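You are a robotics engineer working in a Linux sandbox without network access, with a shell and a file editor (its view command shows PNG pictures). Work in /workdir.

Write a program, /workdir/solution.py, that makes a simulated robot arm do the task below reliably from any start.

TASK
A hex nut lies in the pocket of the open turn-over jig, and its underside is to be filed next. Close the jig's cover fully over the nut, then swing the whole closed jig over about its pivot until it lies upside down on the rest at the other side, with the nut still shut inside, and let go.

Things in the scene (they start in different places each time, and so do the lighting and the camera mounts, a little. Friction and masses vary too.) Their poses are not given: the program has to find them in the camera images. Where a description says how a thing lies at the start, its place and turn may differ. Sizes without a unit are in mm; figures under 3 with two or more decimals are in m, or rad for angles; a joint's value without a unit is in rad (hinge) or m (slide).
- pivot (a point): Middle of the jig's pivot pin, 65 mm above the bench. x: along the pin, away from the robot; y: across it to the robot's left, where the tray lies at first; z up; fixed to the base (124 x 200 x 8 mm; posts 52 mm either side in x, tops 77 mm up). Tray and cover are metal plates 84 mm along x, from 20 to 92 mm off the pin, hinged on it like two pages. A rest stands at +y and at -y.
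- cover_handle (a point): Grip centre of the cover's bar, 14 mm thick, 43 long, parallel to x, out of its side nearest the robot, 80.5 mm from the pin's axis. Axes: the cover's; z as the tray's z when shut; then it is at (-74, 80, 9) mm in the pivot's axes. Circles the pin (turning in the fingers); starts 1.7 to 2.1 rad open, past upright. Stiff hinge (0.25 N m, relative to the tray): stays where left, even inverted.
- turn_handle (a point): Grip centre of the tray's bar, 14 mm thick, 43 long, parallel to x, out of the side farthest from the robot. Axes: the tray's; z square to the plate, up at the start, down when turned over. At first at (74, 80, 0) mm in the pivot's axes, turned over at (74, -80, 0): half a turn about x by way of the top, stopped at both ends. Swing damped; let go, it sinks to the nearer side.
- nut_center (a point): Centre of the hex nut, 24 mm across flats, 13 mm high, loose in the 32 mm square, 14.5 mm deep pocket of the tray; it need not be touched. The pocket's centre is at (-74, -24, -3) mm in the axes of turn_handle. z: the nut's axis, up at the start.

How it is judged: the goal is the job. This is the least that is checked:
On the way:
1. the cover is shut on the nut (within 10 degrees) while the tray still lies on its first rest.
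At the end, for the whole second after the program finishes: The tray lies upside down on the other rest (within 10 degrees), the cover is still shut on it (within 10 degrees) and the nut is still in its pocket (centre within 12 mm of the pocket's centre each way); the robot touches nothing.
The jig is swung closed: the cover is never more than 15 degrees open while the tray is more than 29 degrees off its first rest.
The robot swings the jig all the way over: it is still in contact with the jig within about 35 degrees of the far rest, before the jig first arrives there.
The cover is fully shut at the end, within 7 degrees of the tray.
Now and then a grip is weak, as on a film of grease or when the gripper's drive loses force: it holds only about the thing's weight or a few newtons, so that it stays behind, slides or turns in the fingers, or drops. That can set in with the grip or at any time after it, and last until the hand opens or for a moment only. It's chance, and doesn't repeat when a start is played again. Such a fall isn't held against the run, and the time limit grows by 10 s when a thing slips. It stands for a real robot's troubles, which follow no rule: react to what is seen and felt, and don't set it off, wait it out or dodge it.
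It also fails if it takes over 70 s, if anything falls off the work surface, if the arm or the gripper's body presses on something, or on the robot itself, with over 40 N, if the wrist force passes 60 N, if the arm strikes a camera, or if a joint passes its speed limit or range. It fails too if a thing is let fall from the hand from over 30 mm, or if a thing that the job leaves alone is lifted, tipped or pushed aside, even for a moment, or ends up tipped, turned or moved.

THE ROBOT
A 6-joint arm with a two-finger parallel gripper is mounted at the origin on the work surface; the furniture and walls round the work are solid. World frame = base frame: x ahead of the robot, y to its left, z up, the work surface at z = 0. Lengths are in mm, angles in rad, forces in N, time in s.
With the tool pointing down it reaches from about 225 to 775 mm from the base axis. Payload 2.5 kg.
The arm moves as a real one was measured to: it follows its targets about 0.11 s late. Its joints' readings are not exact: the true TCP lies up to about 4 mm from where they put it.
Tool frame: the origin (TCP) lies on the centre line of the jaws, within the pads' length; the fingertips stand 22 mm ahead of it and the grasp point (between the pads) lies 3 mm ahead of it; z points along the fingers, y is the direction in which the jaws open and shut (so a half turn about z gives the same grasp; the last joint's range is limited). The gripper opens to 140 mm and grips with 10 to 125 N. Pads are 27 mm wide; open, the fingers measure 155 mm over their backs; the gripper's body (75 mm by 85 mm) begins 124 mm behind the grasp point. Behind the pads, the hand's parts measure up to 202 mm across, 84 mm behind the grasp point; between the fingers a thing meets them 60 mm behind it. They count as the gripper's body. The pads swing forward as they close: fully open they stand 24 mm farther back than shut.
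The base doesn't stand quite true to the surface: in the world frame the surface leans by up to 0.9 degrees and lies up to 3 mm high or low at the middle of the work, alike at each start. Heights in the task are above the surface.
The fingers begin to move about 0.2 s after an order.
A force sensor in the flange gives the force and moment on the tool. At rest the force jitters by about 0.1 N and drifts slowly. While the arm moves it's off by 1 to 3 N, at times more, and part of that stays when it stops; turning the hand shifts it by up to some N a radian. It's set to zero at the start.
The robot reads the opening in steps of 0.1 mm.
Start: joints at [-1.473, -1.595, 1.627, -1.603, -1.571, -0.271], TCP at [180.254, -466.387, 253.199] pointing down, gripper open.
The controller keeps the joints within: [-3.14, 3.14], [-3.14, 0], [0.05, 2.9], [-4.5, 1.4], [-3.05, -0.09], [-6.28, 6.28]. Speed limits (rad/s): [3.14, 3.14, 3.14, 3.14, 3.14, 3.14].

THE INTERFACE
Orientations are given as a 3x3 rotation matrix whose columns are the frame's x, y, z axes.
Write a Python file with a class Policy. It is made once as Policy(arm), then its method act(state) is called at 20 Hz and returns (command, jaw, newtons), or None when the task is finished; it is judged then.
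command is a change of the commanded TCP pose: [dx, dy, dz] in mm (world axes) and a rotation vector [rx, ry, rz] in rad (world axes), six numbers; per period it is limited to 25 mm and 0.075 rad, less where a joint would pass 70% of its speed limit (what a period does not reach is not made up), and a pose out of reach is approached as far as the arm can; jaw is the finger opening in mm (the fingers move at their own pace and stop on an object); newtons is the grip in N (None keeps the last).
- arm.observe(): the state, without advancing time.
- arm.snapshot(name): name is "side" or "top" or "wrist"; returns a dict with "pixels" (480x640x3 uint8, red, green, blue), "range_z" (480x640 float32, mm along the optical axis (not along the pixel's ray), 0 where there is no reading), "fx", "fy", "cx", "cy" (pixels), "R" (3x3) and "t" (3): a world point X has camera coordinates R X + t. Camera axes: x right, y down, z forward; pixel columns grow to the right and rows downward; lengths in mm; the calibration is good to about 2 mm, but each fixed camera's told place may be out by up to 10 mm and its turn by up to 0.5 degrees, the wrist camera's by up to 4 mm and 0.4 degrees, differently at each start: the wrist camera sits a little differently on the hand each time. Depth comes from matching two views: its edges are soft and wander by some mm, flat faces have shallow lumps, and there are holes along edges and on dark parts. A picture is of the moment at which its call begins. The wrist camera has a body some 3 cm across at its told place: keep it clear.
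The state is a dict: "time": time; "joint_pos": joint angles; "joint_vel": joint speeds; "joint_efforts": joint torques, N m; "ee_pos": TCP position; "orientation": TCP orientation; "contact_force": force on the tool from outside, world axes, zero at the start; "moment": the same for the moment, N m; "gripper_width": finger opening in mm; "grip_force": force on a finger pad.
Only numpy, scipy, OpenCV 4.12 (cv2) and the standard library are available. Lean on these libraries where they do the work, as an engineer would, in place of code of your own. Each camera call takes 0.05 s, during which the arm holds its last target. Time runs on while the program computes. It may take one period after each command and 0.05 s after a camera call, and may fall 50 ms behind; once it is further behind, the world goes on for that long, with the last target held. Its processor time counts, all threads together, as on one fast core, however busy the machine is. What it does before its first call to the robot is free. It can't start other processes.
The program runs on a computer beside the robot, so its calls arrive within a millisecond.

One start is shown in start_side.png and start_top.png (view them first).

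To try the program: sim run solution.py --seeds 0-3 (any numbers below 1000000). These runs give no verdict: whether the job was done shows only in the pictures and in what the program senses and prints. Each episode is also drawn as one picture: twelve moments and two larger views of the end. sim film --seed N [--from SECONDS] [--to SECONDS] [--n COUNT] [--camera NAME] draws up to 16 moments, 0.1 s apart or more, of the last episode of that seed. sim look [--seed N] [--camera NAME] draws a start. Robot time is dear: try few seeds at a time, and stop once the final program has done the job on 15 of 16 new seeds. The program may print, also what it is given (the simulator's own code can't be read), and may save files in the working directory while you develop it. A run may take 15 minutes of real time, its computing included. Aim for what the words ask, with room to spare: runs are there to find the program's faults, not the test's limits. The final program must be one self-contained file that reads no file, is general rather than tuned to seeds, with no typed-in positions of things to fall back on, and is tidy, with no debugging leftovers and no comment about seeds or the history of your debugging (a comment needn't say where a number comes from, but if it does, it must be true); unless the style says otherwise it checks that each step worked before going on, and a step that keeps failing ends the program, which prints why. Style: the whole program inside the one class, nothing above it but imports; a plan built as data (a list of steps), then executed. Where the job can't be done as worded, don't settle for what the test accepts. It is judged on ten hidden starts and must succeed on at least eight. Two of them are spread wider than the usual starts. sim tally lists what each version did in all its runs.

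View /workdir/start_side.png

View /workdir/start_top.png

```bash
cd /workdir; ls -la; sim --help; sim run --help; sim look --help; sim film --help; nproc; python3 -c "import matplotlib; print(matplotlib.__version__)"
```

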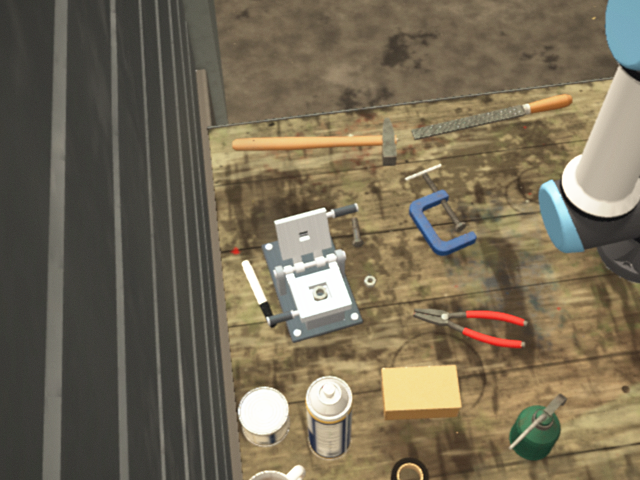

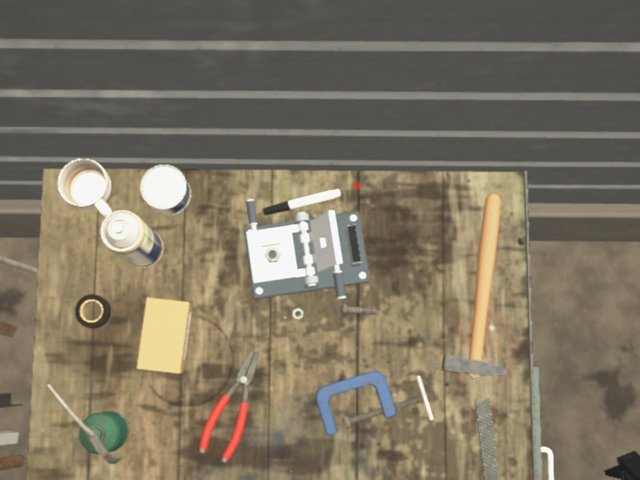

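```text
total 872
drwxr-xr-x  3 agent agent   4096 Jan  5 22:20 .
drwxr-xr-x 23 root  root    4096 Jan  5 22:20 ..
drwxr-xr-x  2 agent agent   4096 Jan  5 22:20 pics
-rw-r--r--  1 agent agent 455904 Jan  1  1970 start_side.png
-rw-r--r--  1 agent agent 419802 Jan  1  1970 start_top.png
usage: sim [-h] {run,look,film,tally} ...

positional arguments:
  {run,look,film,tally}

options:
  -h, --help            show this help message and exit
usage: sim run [-h] [--seeds SEEDS] [--film] program

positional arguments:
  program

options:
  -h, --help     show this help message and exit
  --seeds SEEDS
  --film
usage: sim look [-h] [--seed SEED] [--camera CAMERA]

options:
  -h, --help       show this help message and exit
  --seed SEED
  --camera CAMERA
usage: sim film [-h] [--seed SEED] [--from START] [--to STOP] [--n N]
                [--camera CAMERA]

options:
  -h, --help       show this help message and exit
  --seed SEED
  --from START
  --to STOP
  --n N
  --camera CAMERA
4
Traceback (most recent call last):
  File "<string>", line 1, in <module>
    import matplotlib; print(matplotlib.__version__)
    ^^^^^^^^^^^^^^^^^
ModuleNotFoundError: No module named 'matplotlib'
```

```bash
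cd /workdir; for s in 1 2 3 4 5 6; do sim look --seed $s --camera top; done; sim look --seed 1 --camera wrist; sim look --seed 1;  ls pics; sim tally
```

```text
picture: /workdir/pics/look_1.png
picture: /workdir/pics/look_2.png
picture: /workdir/pics/look_3.png
picture: /workdir/pics/look_4.png
picture: /workdir/pics/look_5.png
picture: /workdir/pics/look_6.png
picture: /workdir/pics/look_7.png
picture: /workdir/pics/look_8.png
look_1.png
look_2.png
look_3.png
look_4.png
look_5.png
look_6.png
look_7.png
look_8.png
no runs yet
```

```bash
cd /workdir; python3 -c "
import cv2,numpy as np
im=[cv2.imread(f'pics/look_{i}.png') for i in range(1,9)]
print([i.shape for i in im])
im=[cv2.resize(i,(640,480)) for i in im]+[np.zeros((480,640,3),'uint8')]
cv2.imwrite('m.png',np.vstack([np.hstack(im[i:i+3]) for i in (0,3,6)]))"
```

View /workdir/m.png

```text
[(480, 640, 3), (480, 640, 3), (480, 640, 3), (480, 640, 3), (480, 640, 3), (480, 640, 3), (480, 640, 3), (480, 640, 3)]
```

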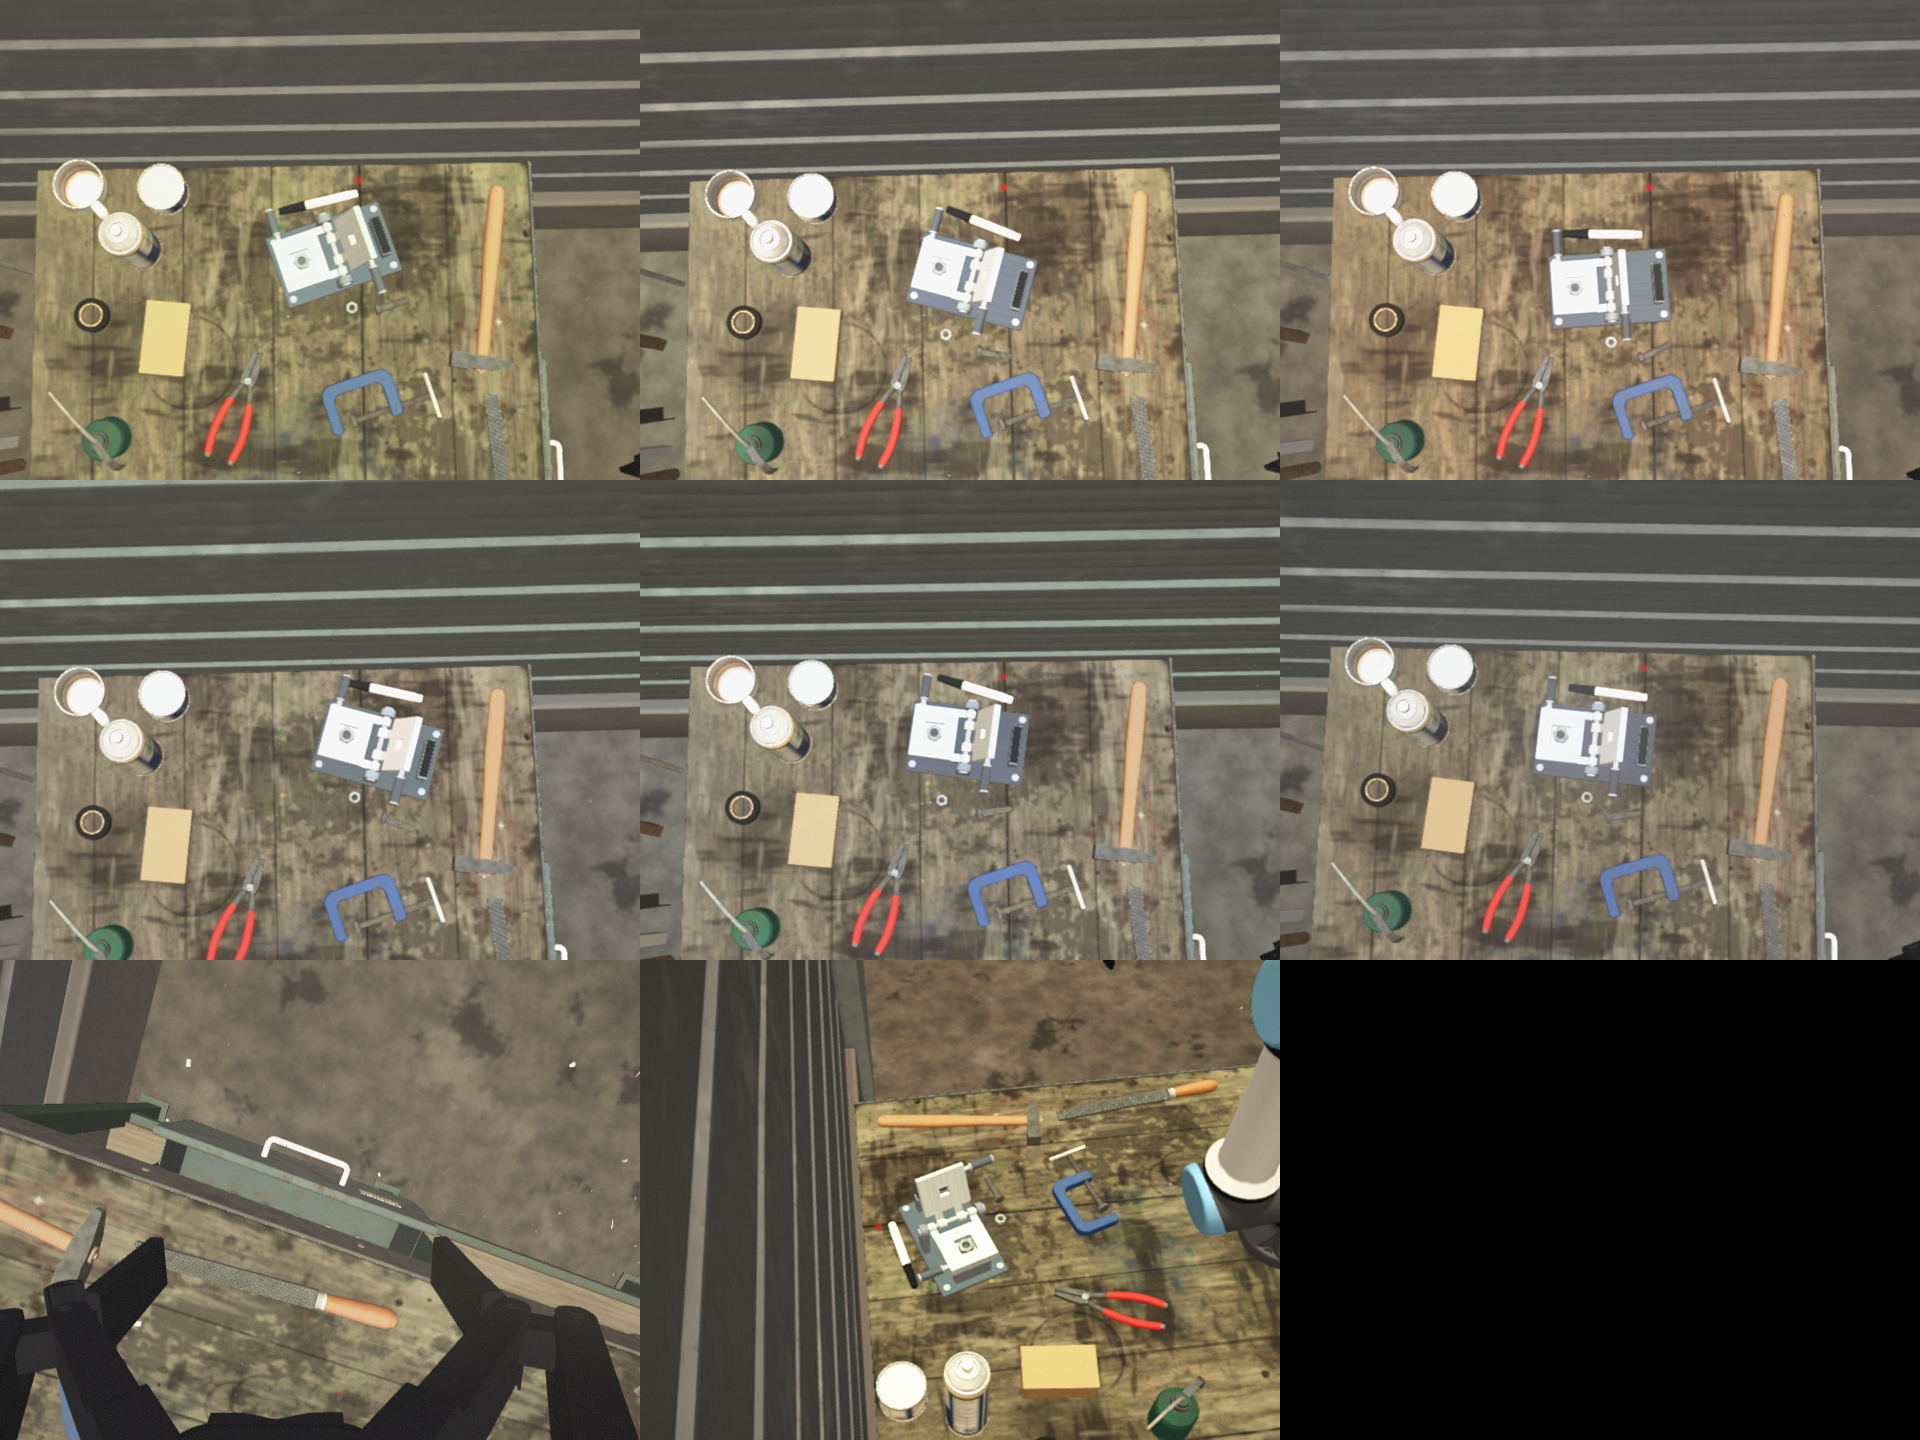

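```bash
cd /workdir; mkdir -p data; cat > probe0.py <<'E'
import numpy as np, pickle, time
class Policy:
    def __init__(s, arm): s.arm=arm
    def act(s, st):
        d={n:s.arm.snapshot(n) for n in ('top','side','wrist')}; d['st']=st
        pickle.dump(d,open('data/p0.pkl','wb'))
        np.set_printoptions(precision=3,suppress=True)
        print(st)
        for n in ('top','side','wrist'):
            c=d[n]; R=np.array(c['R']); print(n,c['fx'],c['fy'],c['cx'],c['cy'],-R.T@c['t'],R)
        return None
E
sim run probe0.py --seeds 0; ls data pics
```

```text
seed 0: ran (1.45 s)
  peaks (forces smoothed over 0.04 s; joint_speed as a share of its limit): {'wrist_N': 0.03, 'joint_speed': 0.0}
  printed:
    {'time': 0.0, 'joint_pos': array([-1.473, -1.595,  1.627, -1.604, -1.571, -0.271]), 'joint_vel': array([ 0.   , -0.   , -0.001, -0.   , -0.   , -0.   ]), 'joint_efforts': array([  0.112, -23.027, -23.671,  -2.63 ,  -0.012,   0.007]), 'ee_pos': array([ 180.248, -466.385,  253.193]), 'orientation': array([[ 0.361, -0.933, -0.   ],
           [-0.933, -0.361,  0.   ],
           [-0.   ,  0.   , -1.   ]]), 'contact_force': array([0., 0., 0.]), 'moment': array([-0.   , -0.001,  0.   ]), 'grip_force': 0.0, 'gripper_width': 140.013}
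    top 863.4350751172678 863.4350751172678 317.3189285756194 255.47973746366347 [ 376.476    8.175 1436.683] [[-0.    -1.     0.011]
     [-0.987 -0.002 -0.159]
     [ 0.159 -0.011 -0.987]]
    side 838.2658259664323 838.2658259664323 319.17653190448505 246.64134243194636 [ 629.541  710.513 1225.41 ] [[-0.995  0.102 -0.008]
     [ 0.088  0.82  -0.566]
     [-0.051 -0.563 -0.825]]
    wrist 403.47467484439466 403.47467484439466 316.6169672182247 241.1280414822102 [ 201.728 -541.9    454.215] [[-0.933 -0.361  0.   ]
     [-0.351  0.907  0.234]
     [-0.085  0.218 -0.972]]
1 run
data:
p0.pkl

pics:
look_1.png
look_2.png
look_3.png
look_4.png
look_5.png
look_6.png
look_7.png
look_8.png
```

```bash
cd /workdir; cat > util.py <<'E'
import numpy as np, cv2, pickle
np.set_printoptions(precision=2,suppress=True,linewidth=200)
def cloud(c):
    z=c['range_z']; v,u=np.mgrid[:480,:640]
    P=np.stack([(u-c['cx'])/c['fx']*z,(v-c['cy'])/c['fy']*z,z],-1)
    return (P-np.array(c['t']))@np.array(c['R']), z>0
def hm(c,lo=-10,hi=200):
    X,m=cloud(c); im=cv2.applyColorMap(np.clip((X[...,2]-lo)/(hi-lo)*255,0,255).astype('uint8'),cv2.COLORMAP_TURBO); im[~m]=0; return im
E
python3 -c "
from util import *
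d=pickle.load(open('data/p0.pkl','rb'))
cv2.imwrite('m.png',np.vstack([np.hstack([hm(d[n]) for n in ('top','side','wrist')]),np.hstack([cv2.resize(x,(640,480),interpolation=cv2.INTER_CUBIC) for x in (hm(d['top'])[190:310,230:390],d['top']['pixels'][190:310,230:390,::-1],d['side']['pixels'][195:345,210:410,::-1])])]))
X,m=cloud(d['top'])
for v in range(0,200,10): print(v,X[v,100],X[v,320],X[v,500])
print(X[230,120],X[188,165],X[254,272],X[250,308],X[390,52],X[335,165])
X,m=cloud(d['side'])
for u in range(0,240,15): print(u,X[240,u])
st=d['st'];c=d['wrist'];R=np.array(c['R']);O=st['orientation']
print(O.T@(-R.T@c['t']-st['ee_pos']),O.T@R.T)
"
```

View /workdir/m.png

```text
0 [791.34 229.43 570.56] [791.29  -4.62 573.2 ] [ 787.7  -194.38  582.74]
10 [790.32 234.6  548.51] [791.18  -4.97 549.26] [ 785.55 -198.57  563.41]
20 [792.76 241.99 517.66] [786.66  -5.19 533.76] [ 789.03 -205.91  530.71]
30 [792.32 248.13 491.63] [784.05  -5.48 513.13] [ 788.14 -211.31  506.09]
40 [791.04 254.11 466.1 ] [785.26  -5.93 482.41] [ 788.72 -217.84  476.62]
50 [794.69 263.45 427.23] [791.45  -6.58 437.93] [ 376.48    8.18 1436.68]
60 [789.99 268.09 406.79] [792.36  -7.07 403.85] [ 794.69 -234.85  400.52]
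70 [791.54 277.07 369.06] [792.26  -7.55 370.26] [ 790.71 -239.96  376.73]
80 [790.4  284.83 336.07] [792.33  -8.08 334.08] [ 789.24 -246.96  344.83]
90 [789.94 293.56 299.05] [791.85  -8.61 297.03] [ 787.03 -253.93  312.88]
100 [792.17 304.8  251.87] [ 376.48    8.18 1436.68] [ 788.03 -263.51  269.68]
110 [791.85 314.96 208.87] [793.06  -9.89 208.77] [ 789.11 -273.8   223.22]
120 [788.1  323.22 173.3 ] [791.07 -10.48 167.73] [ 786.99 -282.58  183.12]
130 [784.45 332.18 134.76] [790.86 -11.2  117.99] [ 787.59 -294.02  131.4 ]
140 [785.75 345.94  76.78] [799.17 -12.39  36.11] [ 786.39 -304.99   81.55]
150 [790.18 363.5    3.25] [798.36 -13.22 -21.07] [ 786.76 -318.1    22.23]
160 [793.07 381.18 -71.06] [792.43 -13.84 -64.63] [ 787.54 -332.67  -43.63]
170 [ 376.48    8.18 1436.68] [ 791.19  -14.78 -129.67] [ 789.7  -349.72 -120.54]
180 [734.52 358.53  14.9 ] [ 376.48    8.18 1436.68] [ 770.27 -348.79 -119.33]
190 [721.52 362.26  -3.04] [724.14 -13.   -10.06] [ 721.52 -319.89    4.03]
[646.06 318.7   28.88] [714.97 244.53  39.59] [600.36  65.41  64.77] [616.03   7.47  10.94] [384.62 429.84 -11.22] [472.38 238.92  32.62]
0 [780.38 429.55 848.14]
15 [780.04 414.93 827.25]
30 [785.72 385.98 786.87]
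45 [779.85 378.85 775.8 ]
60 [777.59 362.13 751.64]
75 [775.61 342.16 722.88]
90 [776.75 310.48 677.91]
105 [778.72 270.76 621.6 ]
120 [776.22 237.82 574.28]
135 [773.11 199.96 519.86]
150 [776.91 125.53 414.37]
165 [779.15  37.98 289.95]
180 [776.41 -51.23 162.42]
195 [ 774.67 -179.97  -21.31]
210 [ 770.92 -352.79 -268.16]
225 [ 629.54  710.51 1225.41]
[  78.18    7.19 -201.02] [[ 0.   -0.97 -0.23]
 [ 1.    0.    0.  ]
 [-0.   -0.23  0.97]]
```

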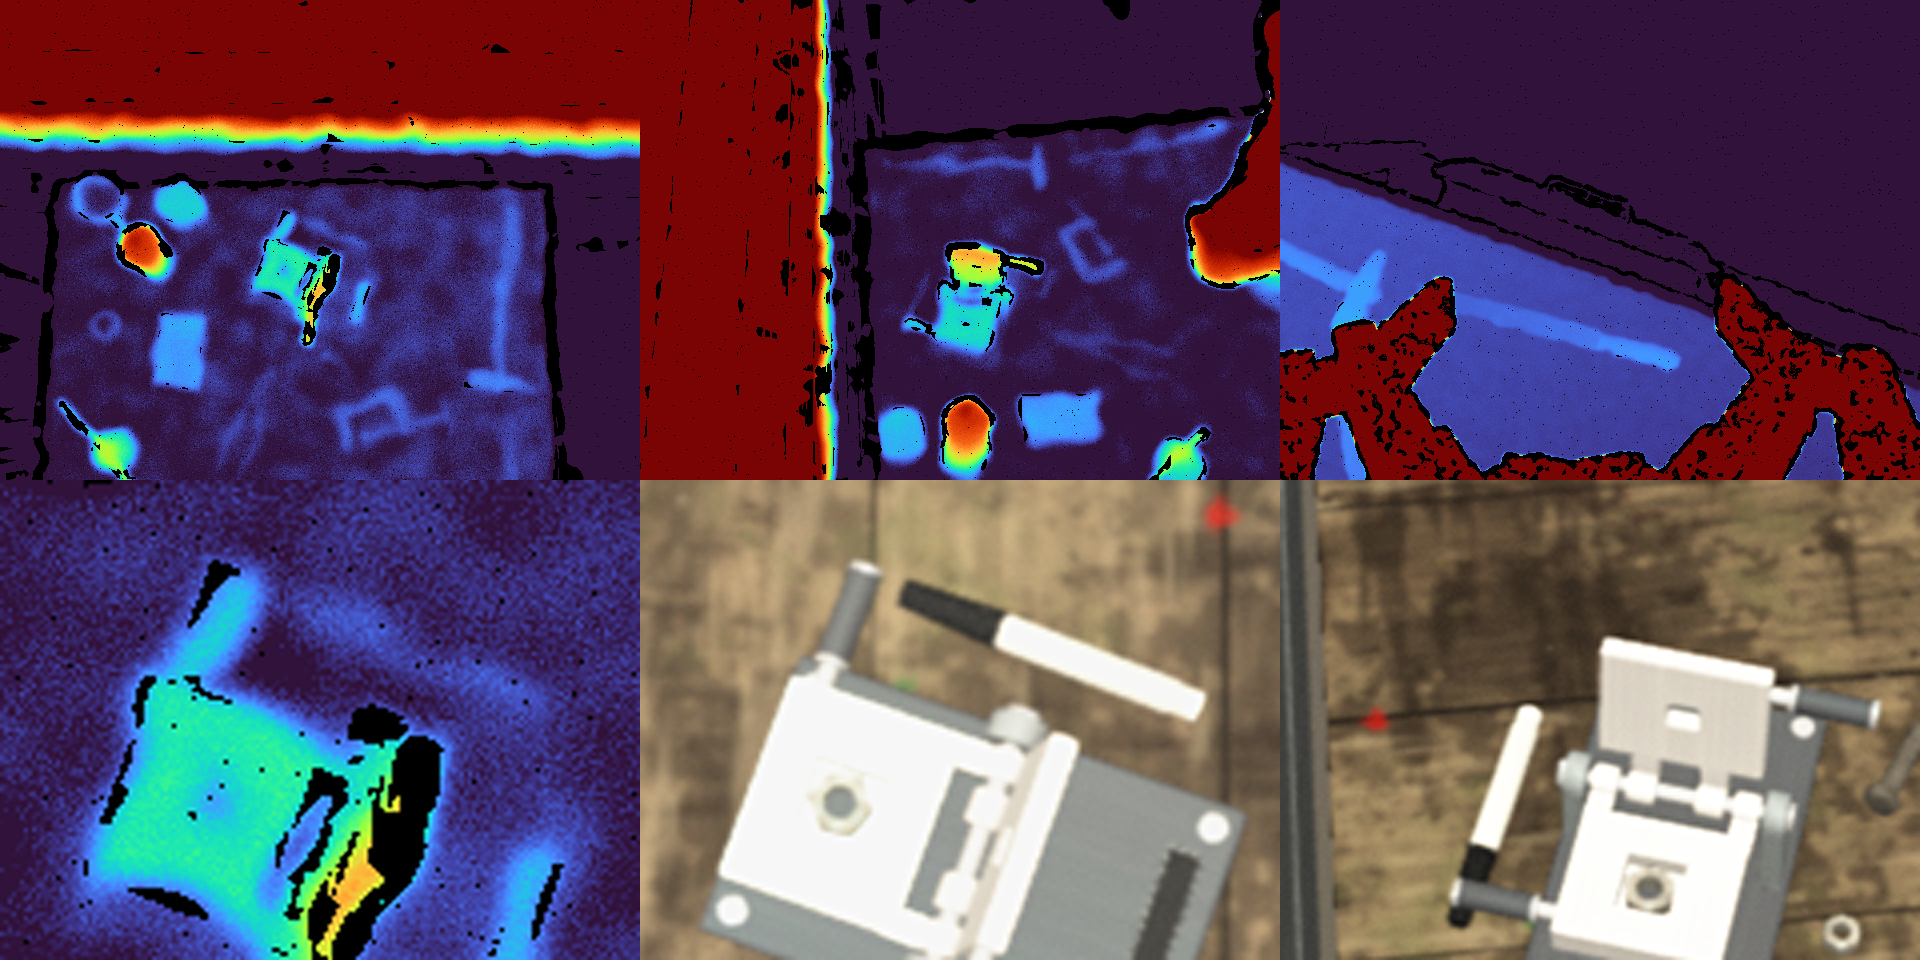

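```bash
cd /workdir; cat > probe1.py <<'E'
import numpy as np, pickle, time, cv2
from scipy.spatial.transform import Rotation as Rot
class Policy:
    def __init__(s, arm): s.arm=arm; s.g=s.run()
    def act(s, st):
        s.st=st
        return next(s.g,None)
    def cloud(s,c):
        z=c['range_z']; v,u=np.nonzero(z>0); z=z[v,u]
        P=np.stack([(u-c['cx'])/c['fx']*z,(v-c['cy'])/c['fy']*z,z],-1)
        return (P-np.array(c['t']))@np.array(c['R'])
    def coarse(s,c):
        P=s.cloud(c); P=P[(P[:,0]>200)&(P[:,0]<800)&(abs(P[:,1])<500)]
        B=P[abs(P[:,2])<25][::10]
        for tol in (10,5,3):
            k=np.linalg.lstsq(np.c_[B[:,:2],np.ones(len(B))],B[:,2],rcond=None)[0]
            B=B[abs(B[:,2]-B[:,:2]@k[:2]-k[2])<tol]
        h=P[:,2]-P[:,:2]@k[:2]-k[2]
        ij=((P[:,:2]-[200,-500])/4).astype(int)
        H=np.full((150,250),-1e3,'f4'); np.maximum.at(H,tuple(ij.T),h)
        L=np.dstack([abs(H-5)<20,abs(H-68)<15,abs(H-125)<40]).astype('f4')
        g=np.mgrid[-30:31,-30:31]*4.
        best=[]
        for yaw in np.radians(np.arange(-60,61,4)):
            x=np.cos(yaw)*g[0]+np.sin(yaw)*g[1]; y=-np.sin(yaw)*g[0]+np.cos(yaw)*g[1]
            tray=(abs(x)<42)&(abs(y-56)<36)|(abs(x-70)<26)&(abs(y-80)<7)
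            cover=(abs(x)<42)&(abs(y+22)<18)
            low=(abs(abs(x)-60)<12)&(abs(y-42)<24)|(abs(x)<60)&(abs(y-110)<12)
            r=cv2.matchTemplate(L,np.dstack([low,tray,cover]).astype('f4'),cv2.TM_CCORR)
            _,m,_,(j,i)=cv2.minMaxLoc(r); best.append((m/(tray.sum()+cover.sum()+low.sum()),200+(i+30.5)*4,-500+(j+30.5)*4,yaw))
        return max(best),k
    def move(s,p,R,jaw,v=300):
        p0=s.st['ee_pos']; d=p-p0; r=Rot.from_matrix(R@s.st['orientation'].T).as_rotvec()
        n=int(max(np.linalg.norm(d)/v,np.linalg.norm(r)/0.7,.5)*20)
        u=np.linspace(0,1,n+1); u=u*u*(3-2*u)
        for a in np.diff(u): yield np.r_[d*a,r*a],jaw,20
        for _ in range(8): yield np.zeros(6),jaw,20
        print('err',s.st['time'],s.st['ee_pos']-p,Rot.from_matrix(R@s.st['orientation'].T).as_rotvec(),s.st['joint_pos'],s.st['contact_force'])
    def run(s):
        np.set_printoptions(precision=3,suppress=True)
        d={n:s.arm.snapshot(n) for n in ('top','side','wrist')}
        (m,x,y,yaw),k=s.coarse(d['top']); print(m,x,y,yaw,k); d['coarse']=(x,y,yaw)
        J=Rot.from_euler('z',yaw).as_matrix(); R=J@np.diag([-1,1,-1]); p=np.array([x,y,65])
        yield from s.move(p+J@[40,0,190],R,140)
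        d['w0']=s.arm.snapshot('wrist'); d['s0']=s.st
        yield from s.move(p+J@[35,30,150],R,140)
        d['w1']=s.arm.snapshot('wrist'); d['s1']=s.st
        yield from s.move(p+J@[-30,30,150],R,40,60)
        d['w2']=s.arm.snapshot('wrist'); d['s2']=s.st
        pickle.dump(d,open('data/p1_%d_%d.pkl'%(x,y),'wb'))
E
python3 -c "
from util import *
import probe1,time
t=time.time();print(probe1.Policy(None).coarse(pickle.load(open('data/p0.pkl','rb'))['top']),time.time()-t)"
```

```text
((np.float64(0.7650273224043715), 554.0, 6.0, np.float64(-0.4886921905584123)), array([ 0.  , -0.01, -7.01])) 0.1763317584991455
```

```bash
cd /workdir; sim run probe1.py --seeds 0-1; python3 -c "
from util import *
import glob
rows=[]
for f in sorted(glob.glob('data/p1*')):
    d=pickle.load(open(f,'rb'))
    rows.append(np.hstack([d[n]['pixels'][...,::-1] for n in ('w0','w1','w2')]))
    rows.append(np.hstack([hm(d[n],-10,170) for n in ('w0','w1','w2')]))
cv2.imwrite('m.png',np.vstack(rows))"
```

View /workdir/m.png

```text
seed 0: ran (7.94 s, 0.14 s of it while the program computed)
  peaks (forces smoothed over 0.04 s; joint_speed as a share of its limit): {'wrist_N': 0.98, 'joint_speed': 0.53}
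  printed:
    0.7650273224043715 554.0 6.0 -0.4886921905584123 [ 0.004 -0.009 -7.013]
    err 4.1417 [0.012 0.002 0.005] [-0. -0. -0.] [-0.251 -1.377  1.385 -1.579 -1.571  3.379] [  2.136 -18.457  -0.344]
    err 5.0917 [-0.008  0.007 -0.003] [ 0. -0.  0.] [-0.199 -1.347  1.451 -1.674 -1.571  3.432] [  2.726 -18.101  -0.546]
    err 6.5917 [ 0.005 -0.012  0.01 ] [-0.  0.  0.] [-0.163 -1.481  1.608 -1.697 -1.571  3.467] [  3.31  -17.781  -0.503]
seed 1: ran (6.71 s, 0.11 s of it while the program computed)
  peaks (forces smoothed over 0.04 s; joint_speed as a share of its limit): {'wrist_N': 0.99, 'joint_speed': 0.62}
  printed:
    0.8596300326441785 570.0 -50.0 0.3490658503988659 [ 0.001 -0.004 -2.692]
    err 2.9083 [-0.003  0.006 -0.006] [ 0. -0. -0.] [-0.282 -1.329  1.326 -1.568 -1.571  2.511] [-9.618  1.798 -0.308]
    err 3.8583 [-0.001  0.001  0.006] [-0. -0.  0.] [-0.245 -1.363  1.47  -1.678 -1.571  2.548] [-8.704  2.296 -0.469]
    err 5.3583 [ 0.011 -0.004  0.   ] [ 0.  0. -0.] [-0.315 -1.508  1.637 -1.7   -1.571  2.478] [-8.762  2.55   0.615]
seed 0 drawn, picture: /workdir/pics/film_3_0.png
seed 1 drawn, picture: /workdir/pics/film_3_1.png
2 run
```

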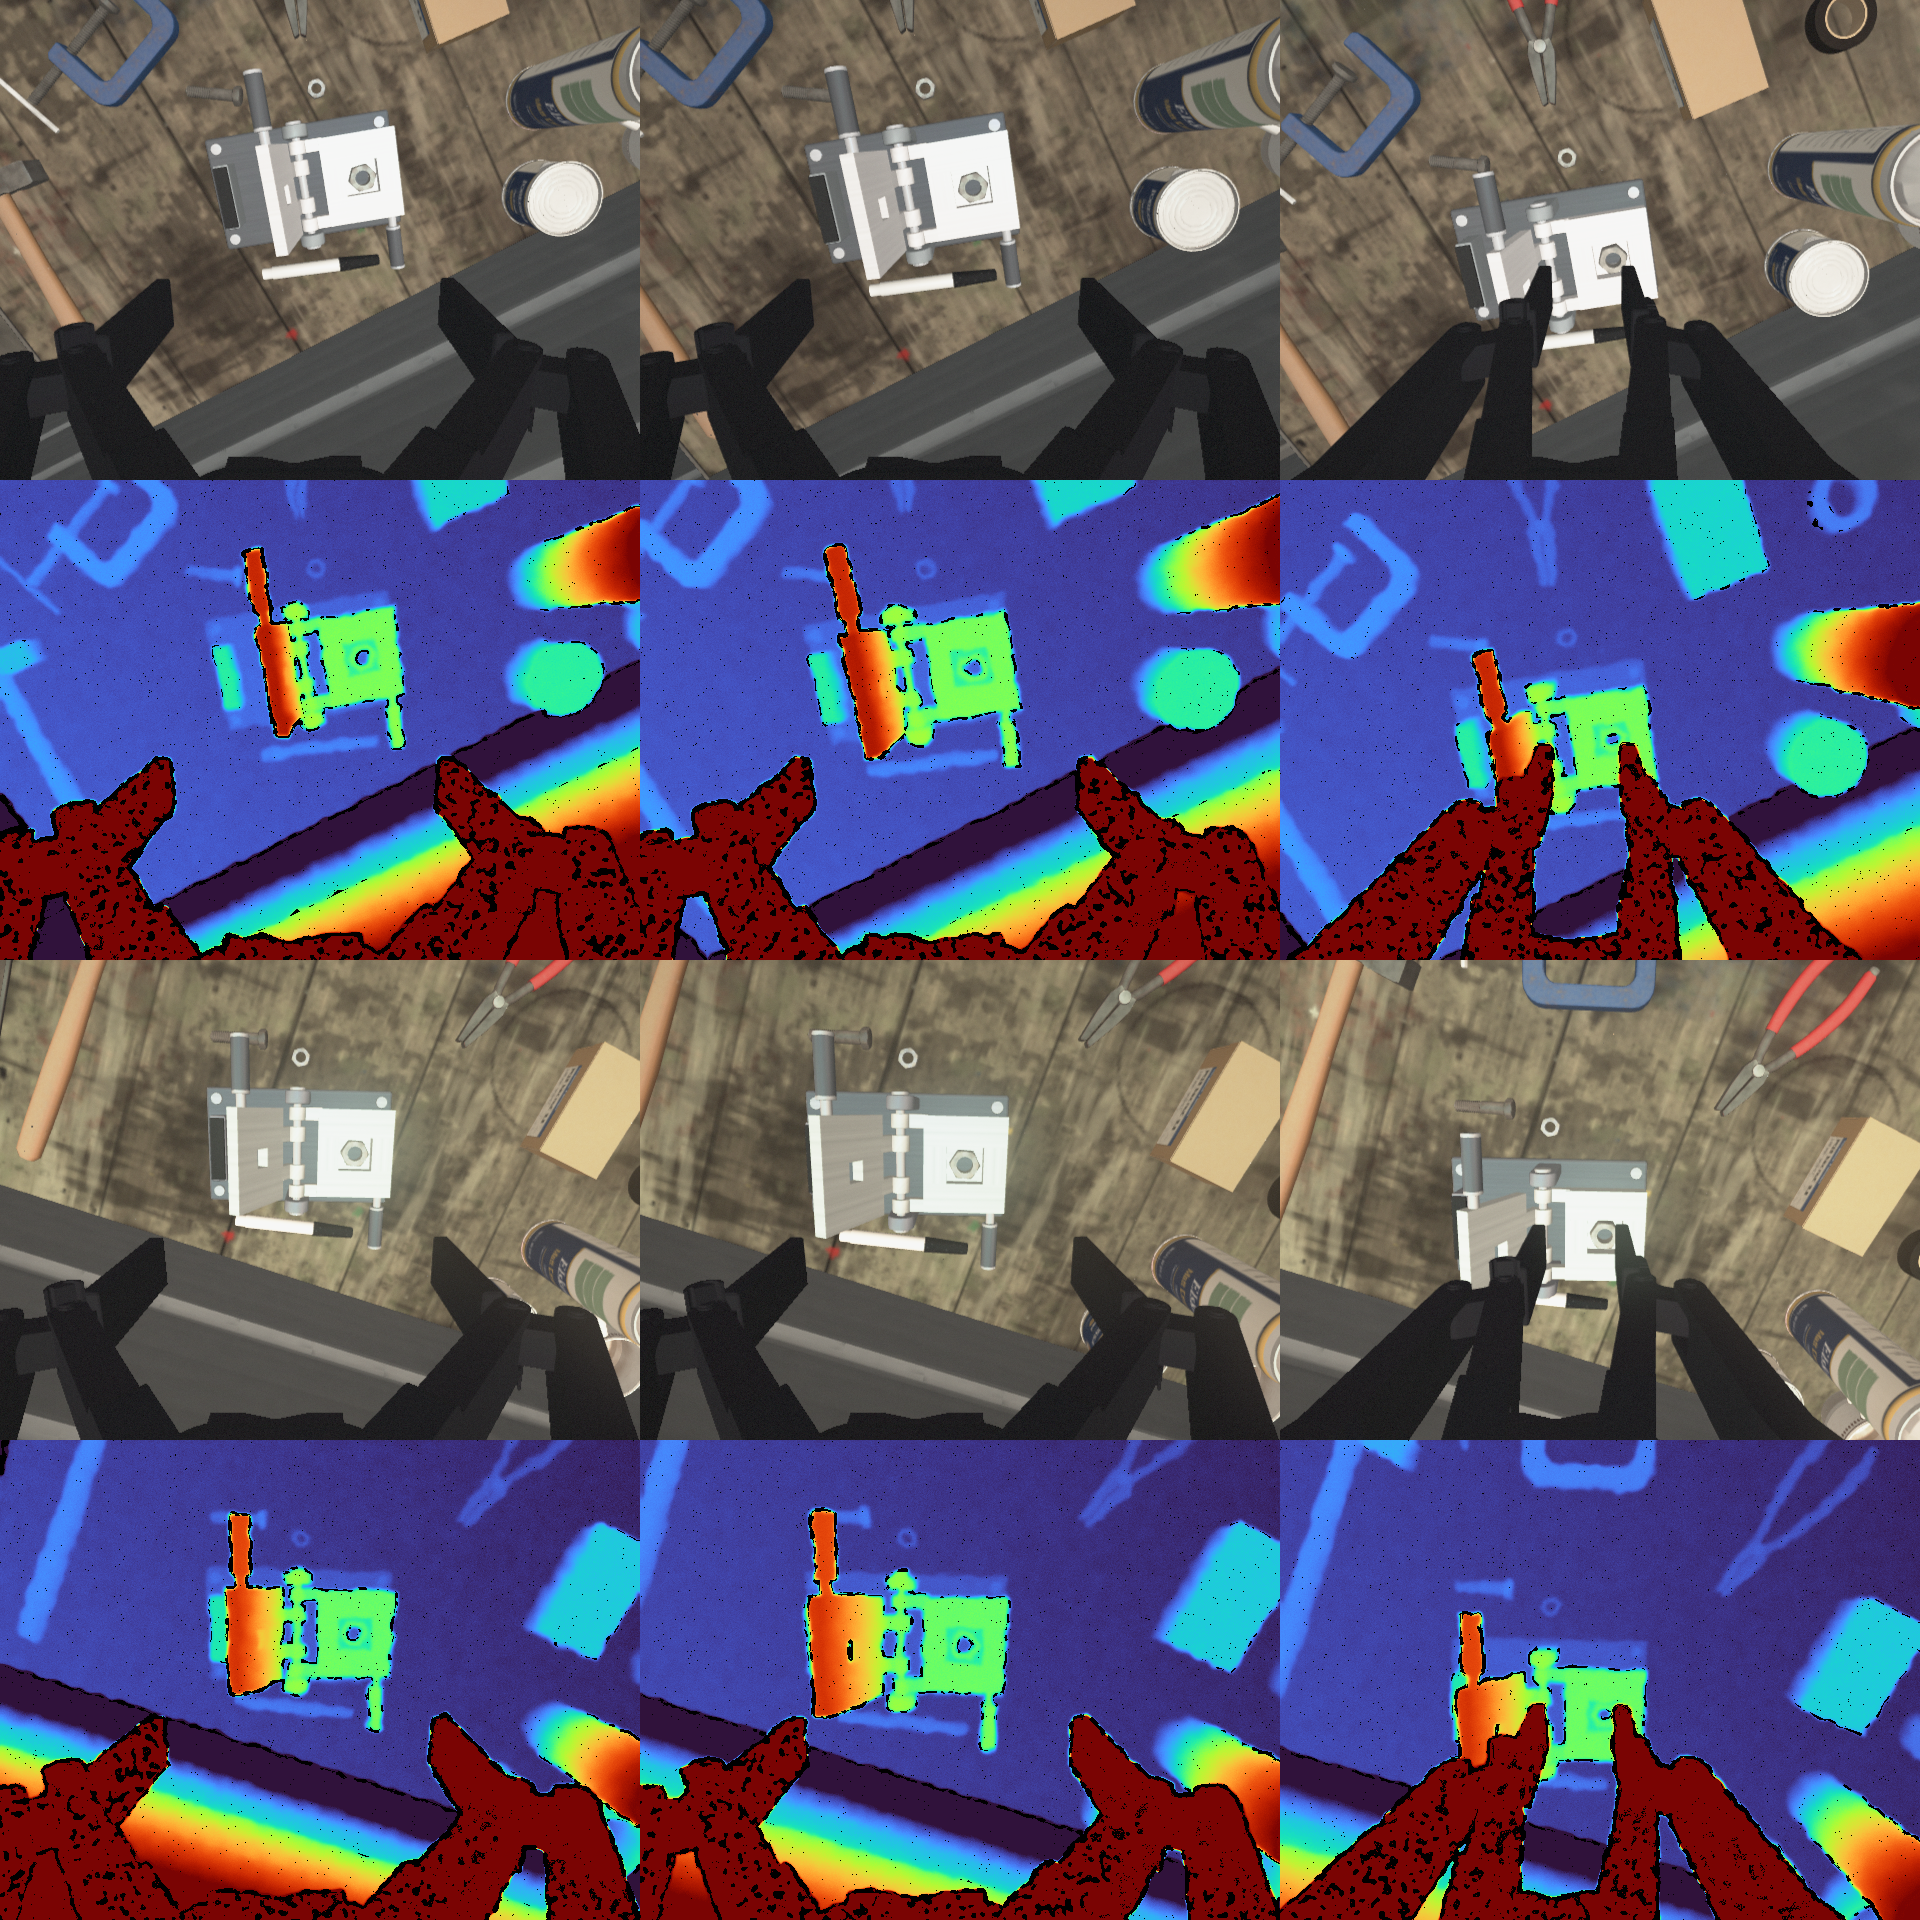

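```bash
cd /workdir; cat > fit.py <<'E'
from util import *
import glob,time
from scipy.optimize import least_squares
from scipy.spatial.transform import Rotation as Rot
def box(P,c,h):
    q=abs(P-c)-h; return np.linalg.norm(np.maximum(q,0),axis=1)+np.minimum(q.max(1),0)
def rod(P,c,hl,r):
    q=np.c_[abs(P[:,0]-c[0])-hl,np.hypot(P[:,1]-c[1],P[:,2]-c[2])-r]; return np.linalg.norm(np.maximum(q,0),axis=1)+np.minimum(q.max(1),0)
def sdf(P,a):
    C=P@Rot.from_euler('x',a).as_matrix()
    return np.min([box(P,(0,56,-4),(42,36,8)),rod(P,(70,80,0),28,7),box(C,(0,56,9),(42,36,4)),rod(C,(-70,80,9),28,7),rod(P,(0,0,0),60,7),rod(abs(P),(52,0,0),6,12)],0)
rows=[]
for f in sorted(glob.glob('data/p1*')):
  d=pickle.load(open(f,'rb'))
  for n in ('w0','w1','w2'):
    X,m=cloud(d[n]); P=X[m]; col=d[n]['pixels'][m]; x,y,yaw=d['coarse']
    B=P[(abs(P[:,2])<20)&(np.hypot(P[:,0]-x,P[:,1]-y)<250)][::10]
    for tol in (8,4,2,2):
        k=np.linalg.lstsq(np.c_[B[:,:2],np.ones(len(B))],B[:,2],rcond=None)[0]
        B=B[abs(B[:,2]-B[:,:2]@k[:2]-k[2])<tol]
    T=Rot.from_rotvec([k[1],-k[0],0])
    loc=lambda P,v:(P-v[:3])@(T*Rot.from_euler('z',v[3])).as_matrix()
    v0=np.array([x,y,65+k@[x,y,1],yaw,1.9])
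    L=loc(P,v0); Q=P[(abs(L[:,0])<115)&(np.hypot(L[:,1],L[:,2])<110)&(L[:,2]>-3)][::4]
    t=time.time()
    r=least_squares(lambda v:sdf(loc(Q,v),v[4]),v0,loss='soft_l1',x_scale=[1,1,1,.01,.01],ftol=1e-5)
    r=least_squares(lambda v:sdf(loc(Q,v),v[4]),r.x,loss='cauchy',f_scale=1.5,x_scale=[1,1,1,.01,.01],ftol=1e-5)
    print(n,v0,r.x[:3],np.degrees(r.x[3:]),np.degrees(k[:2]),np.median(abs(r.fun)),len(Q),time.time()-t)
    L=loc(P,r.x); s=(abs(L[:,0])<105)&(abs(L[:,1])<105)&(abs(L[:,2])<105); L=L[s]; col=col[s]
    ims=[]
    for a,b in((1,0),(1,2),(0,2)):
        im=np.zeros((640,640,3),'uint8');im[:]=(60,0,0)
        for g in range(-100,101,20): im[320+3*g]=im[:,320+3*g]=(0,90,0)
        for du in(0,1):
          for dv in (0,1): im[(320-3*L[:,b]).astype(int)+dv,(320+3*L[:,a]).astype(int)+du]=col[:,::-1]
        ims.append(im)
    if n=='w1': rows.append(np.hstack(ims))
    st=d['s'+n[1]]; F=(P-st['ee_pos'])@st['orientation']
    s=(abs(F[:,0])<40)&(F[:,2]<30)&(F[:,2]>-35)&(abs(F[:,1])<90)
    print('   fingers',[np.percentile(F[s&(F[:,1]*sg>0)],[5,50,95],axis=0).T[:2].ravel() for sg in(1,-1)])
  ims=[]
  for a,b in((1,0),(1,2),(0,2)):
        im=np.zeros((640,640,3),'uint8');L=F[(abs(F).max(1)<105)&(F[:,2]<40)]
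        for g in range(-100,101,20): im[320+3*g]=im[:,320+3*g]=(0,90,0)
        im[(320-3*L[:,b]).astype(int),(320+3*L[:,a]).astype(int)]=255;ims.append(im)
cv2.imwrite('m.png',np.vstack(rows+[np.hstack(ims)]))
E
python3 fit.py
```

View /workdir/m.png

```text
w0 [554.     6.    68.8   -0.49   1.9 ] [553.59   1.08  68.03] [-19.8   98.61] [ 0.38 -0.8 ] 0.7890449426513904 2989 0.13684821128845215
   fingers [array([-18.86,   1.3 ,  11.21,  70.25,  71.28,  81.02]), array([-14.93,   1.  ,  10.71, -78.13, -68.48, -67.51])]
w1 [554.     6.    68.63  -0.49   1.9 ] [554.     1.66  67.85] [-18.8  98.5] [ 0.38 -0.78] 0.6535845651405889 4081 0.15887689590454102
   fingers [array([-16.41,   0.9 ,  11.66,  70.04,  71.31,  80.92]), array([-20.02,  -1.32,  10.74, -78.98, -68.44, -67.54])]
w2 [554.     6.    68.8   -0.49   1.9 ] [553.37   1.66  68.01] [-19.01  98.58] [ 0.37 -0.77] 0.7226124253436561 2759 0.09248828887939453
   fingers [array([-19.12,   5.79,  11.91,  20.97,  23.82,  47.93]), array([-20.7 ,   7.04,  11.83, -47.5 , -20.29, -17.58])]
w0 [570.   -50.    64.81   0.35   1.9 ] [582.04 -58.35  64.9 ] [ 18.58 474.32] [ 0.6  -0.55] 0.7739553704837876 3595 0.16103553771972656
   fingers [array([-16.42,   2.09,  11.39,  67.16,  68.1 ,  77.27]), array([-19.48,   0.61,  10.68, -82.77, -72.44, -71.55])]
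w1 [570.   -50.    64.94   0.35   1.9 ] [582.09 -57.93  65.08] [ 18.58 474.58] [ 0.59 -0.54] 0.6854072813767029 4724 0.3304429054260254
   fingers [array([-16.69,   2.73,  11.37,  67.14,  68.24,  78.4 ]), array([-15.3 ,   0.52,  10.72, -81.59, -72.6 , -71.65])]
w2 [570.   -50.    65.23   0.35   1.9 ] [581.79 -57.57  65.39] [ 18.87 114.5 ] [ 0.58 -0.55] 0.682136384989807 3051 0.1343705654144287
   fingers [array([-13.69,   8.49,  11.68,  17.37,  20.77,  45.69]), array([-19.37,   5.36,  11.71, -37.4 , -23.1 , -21.45])]
```

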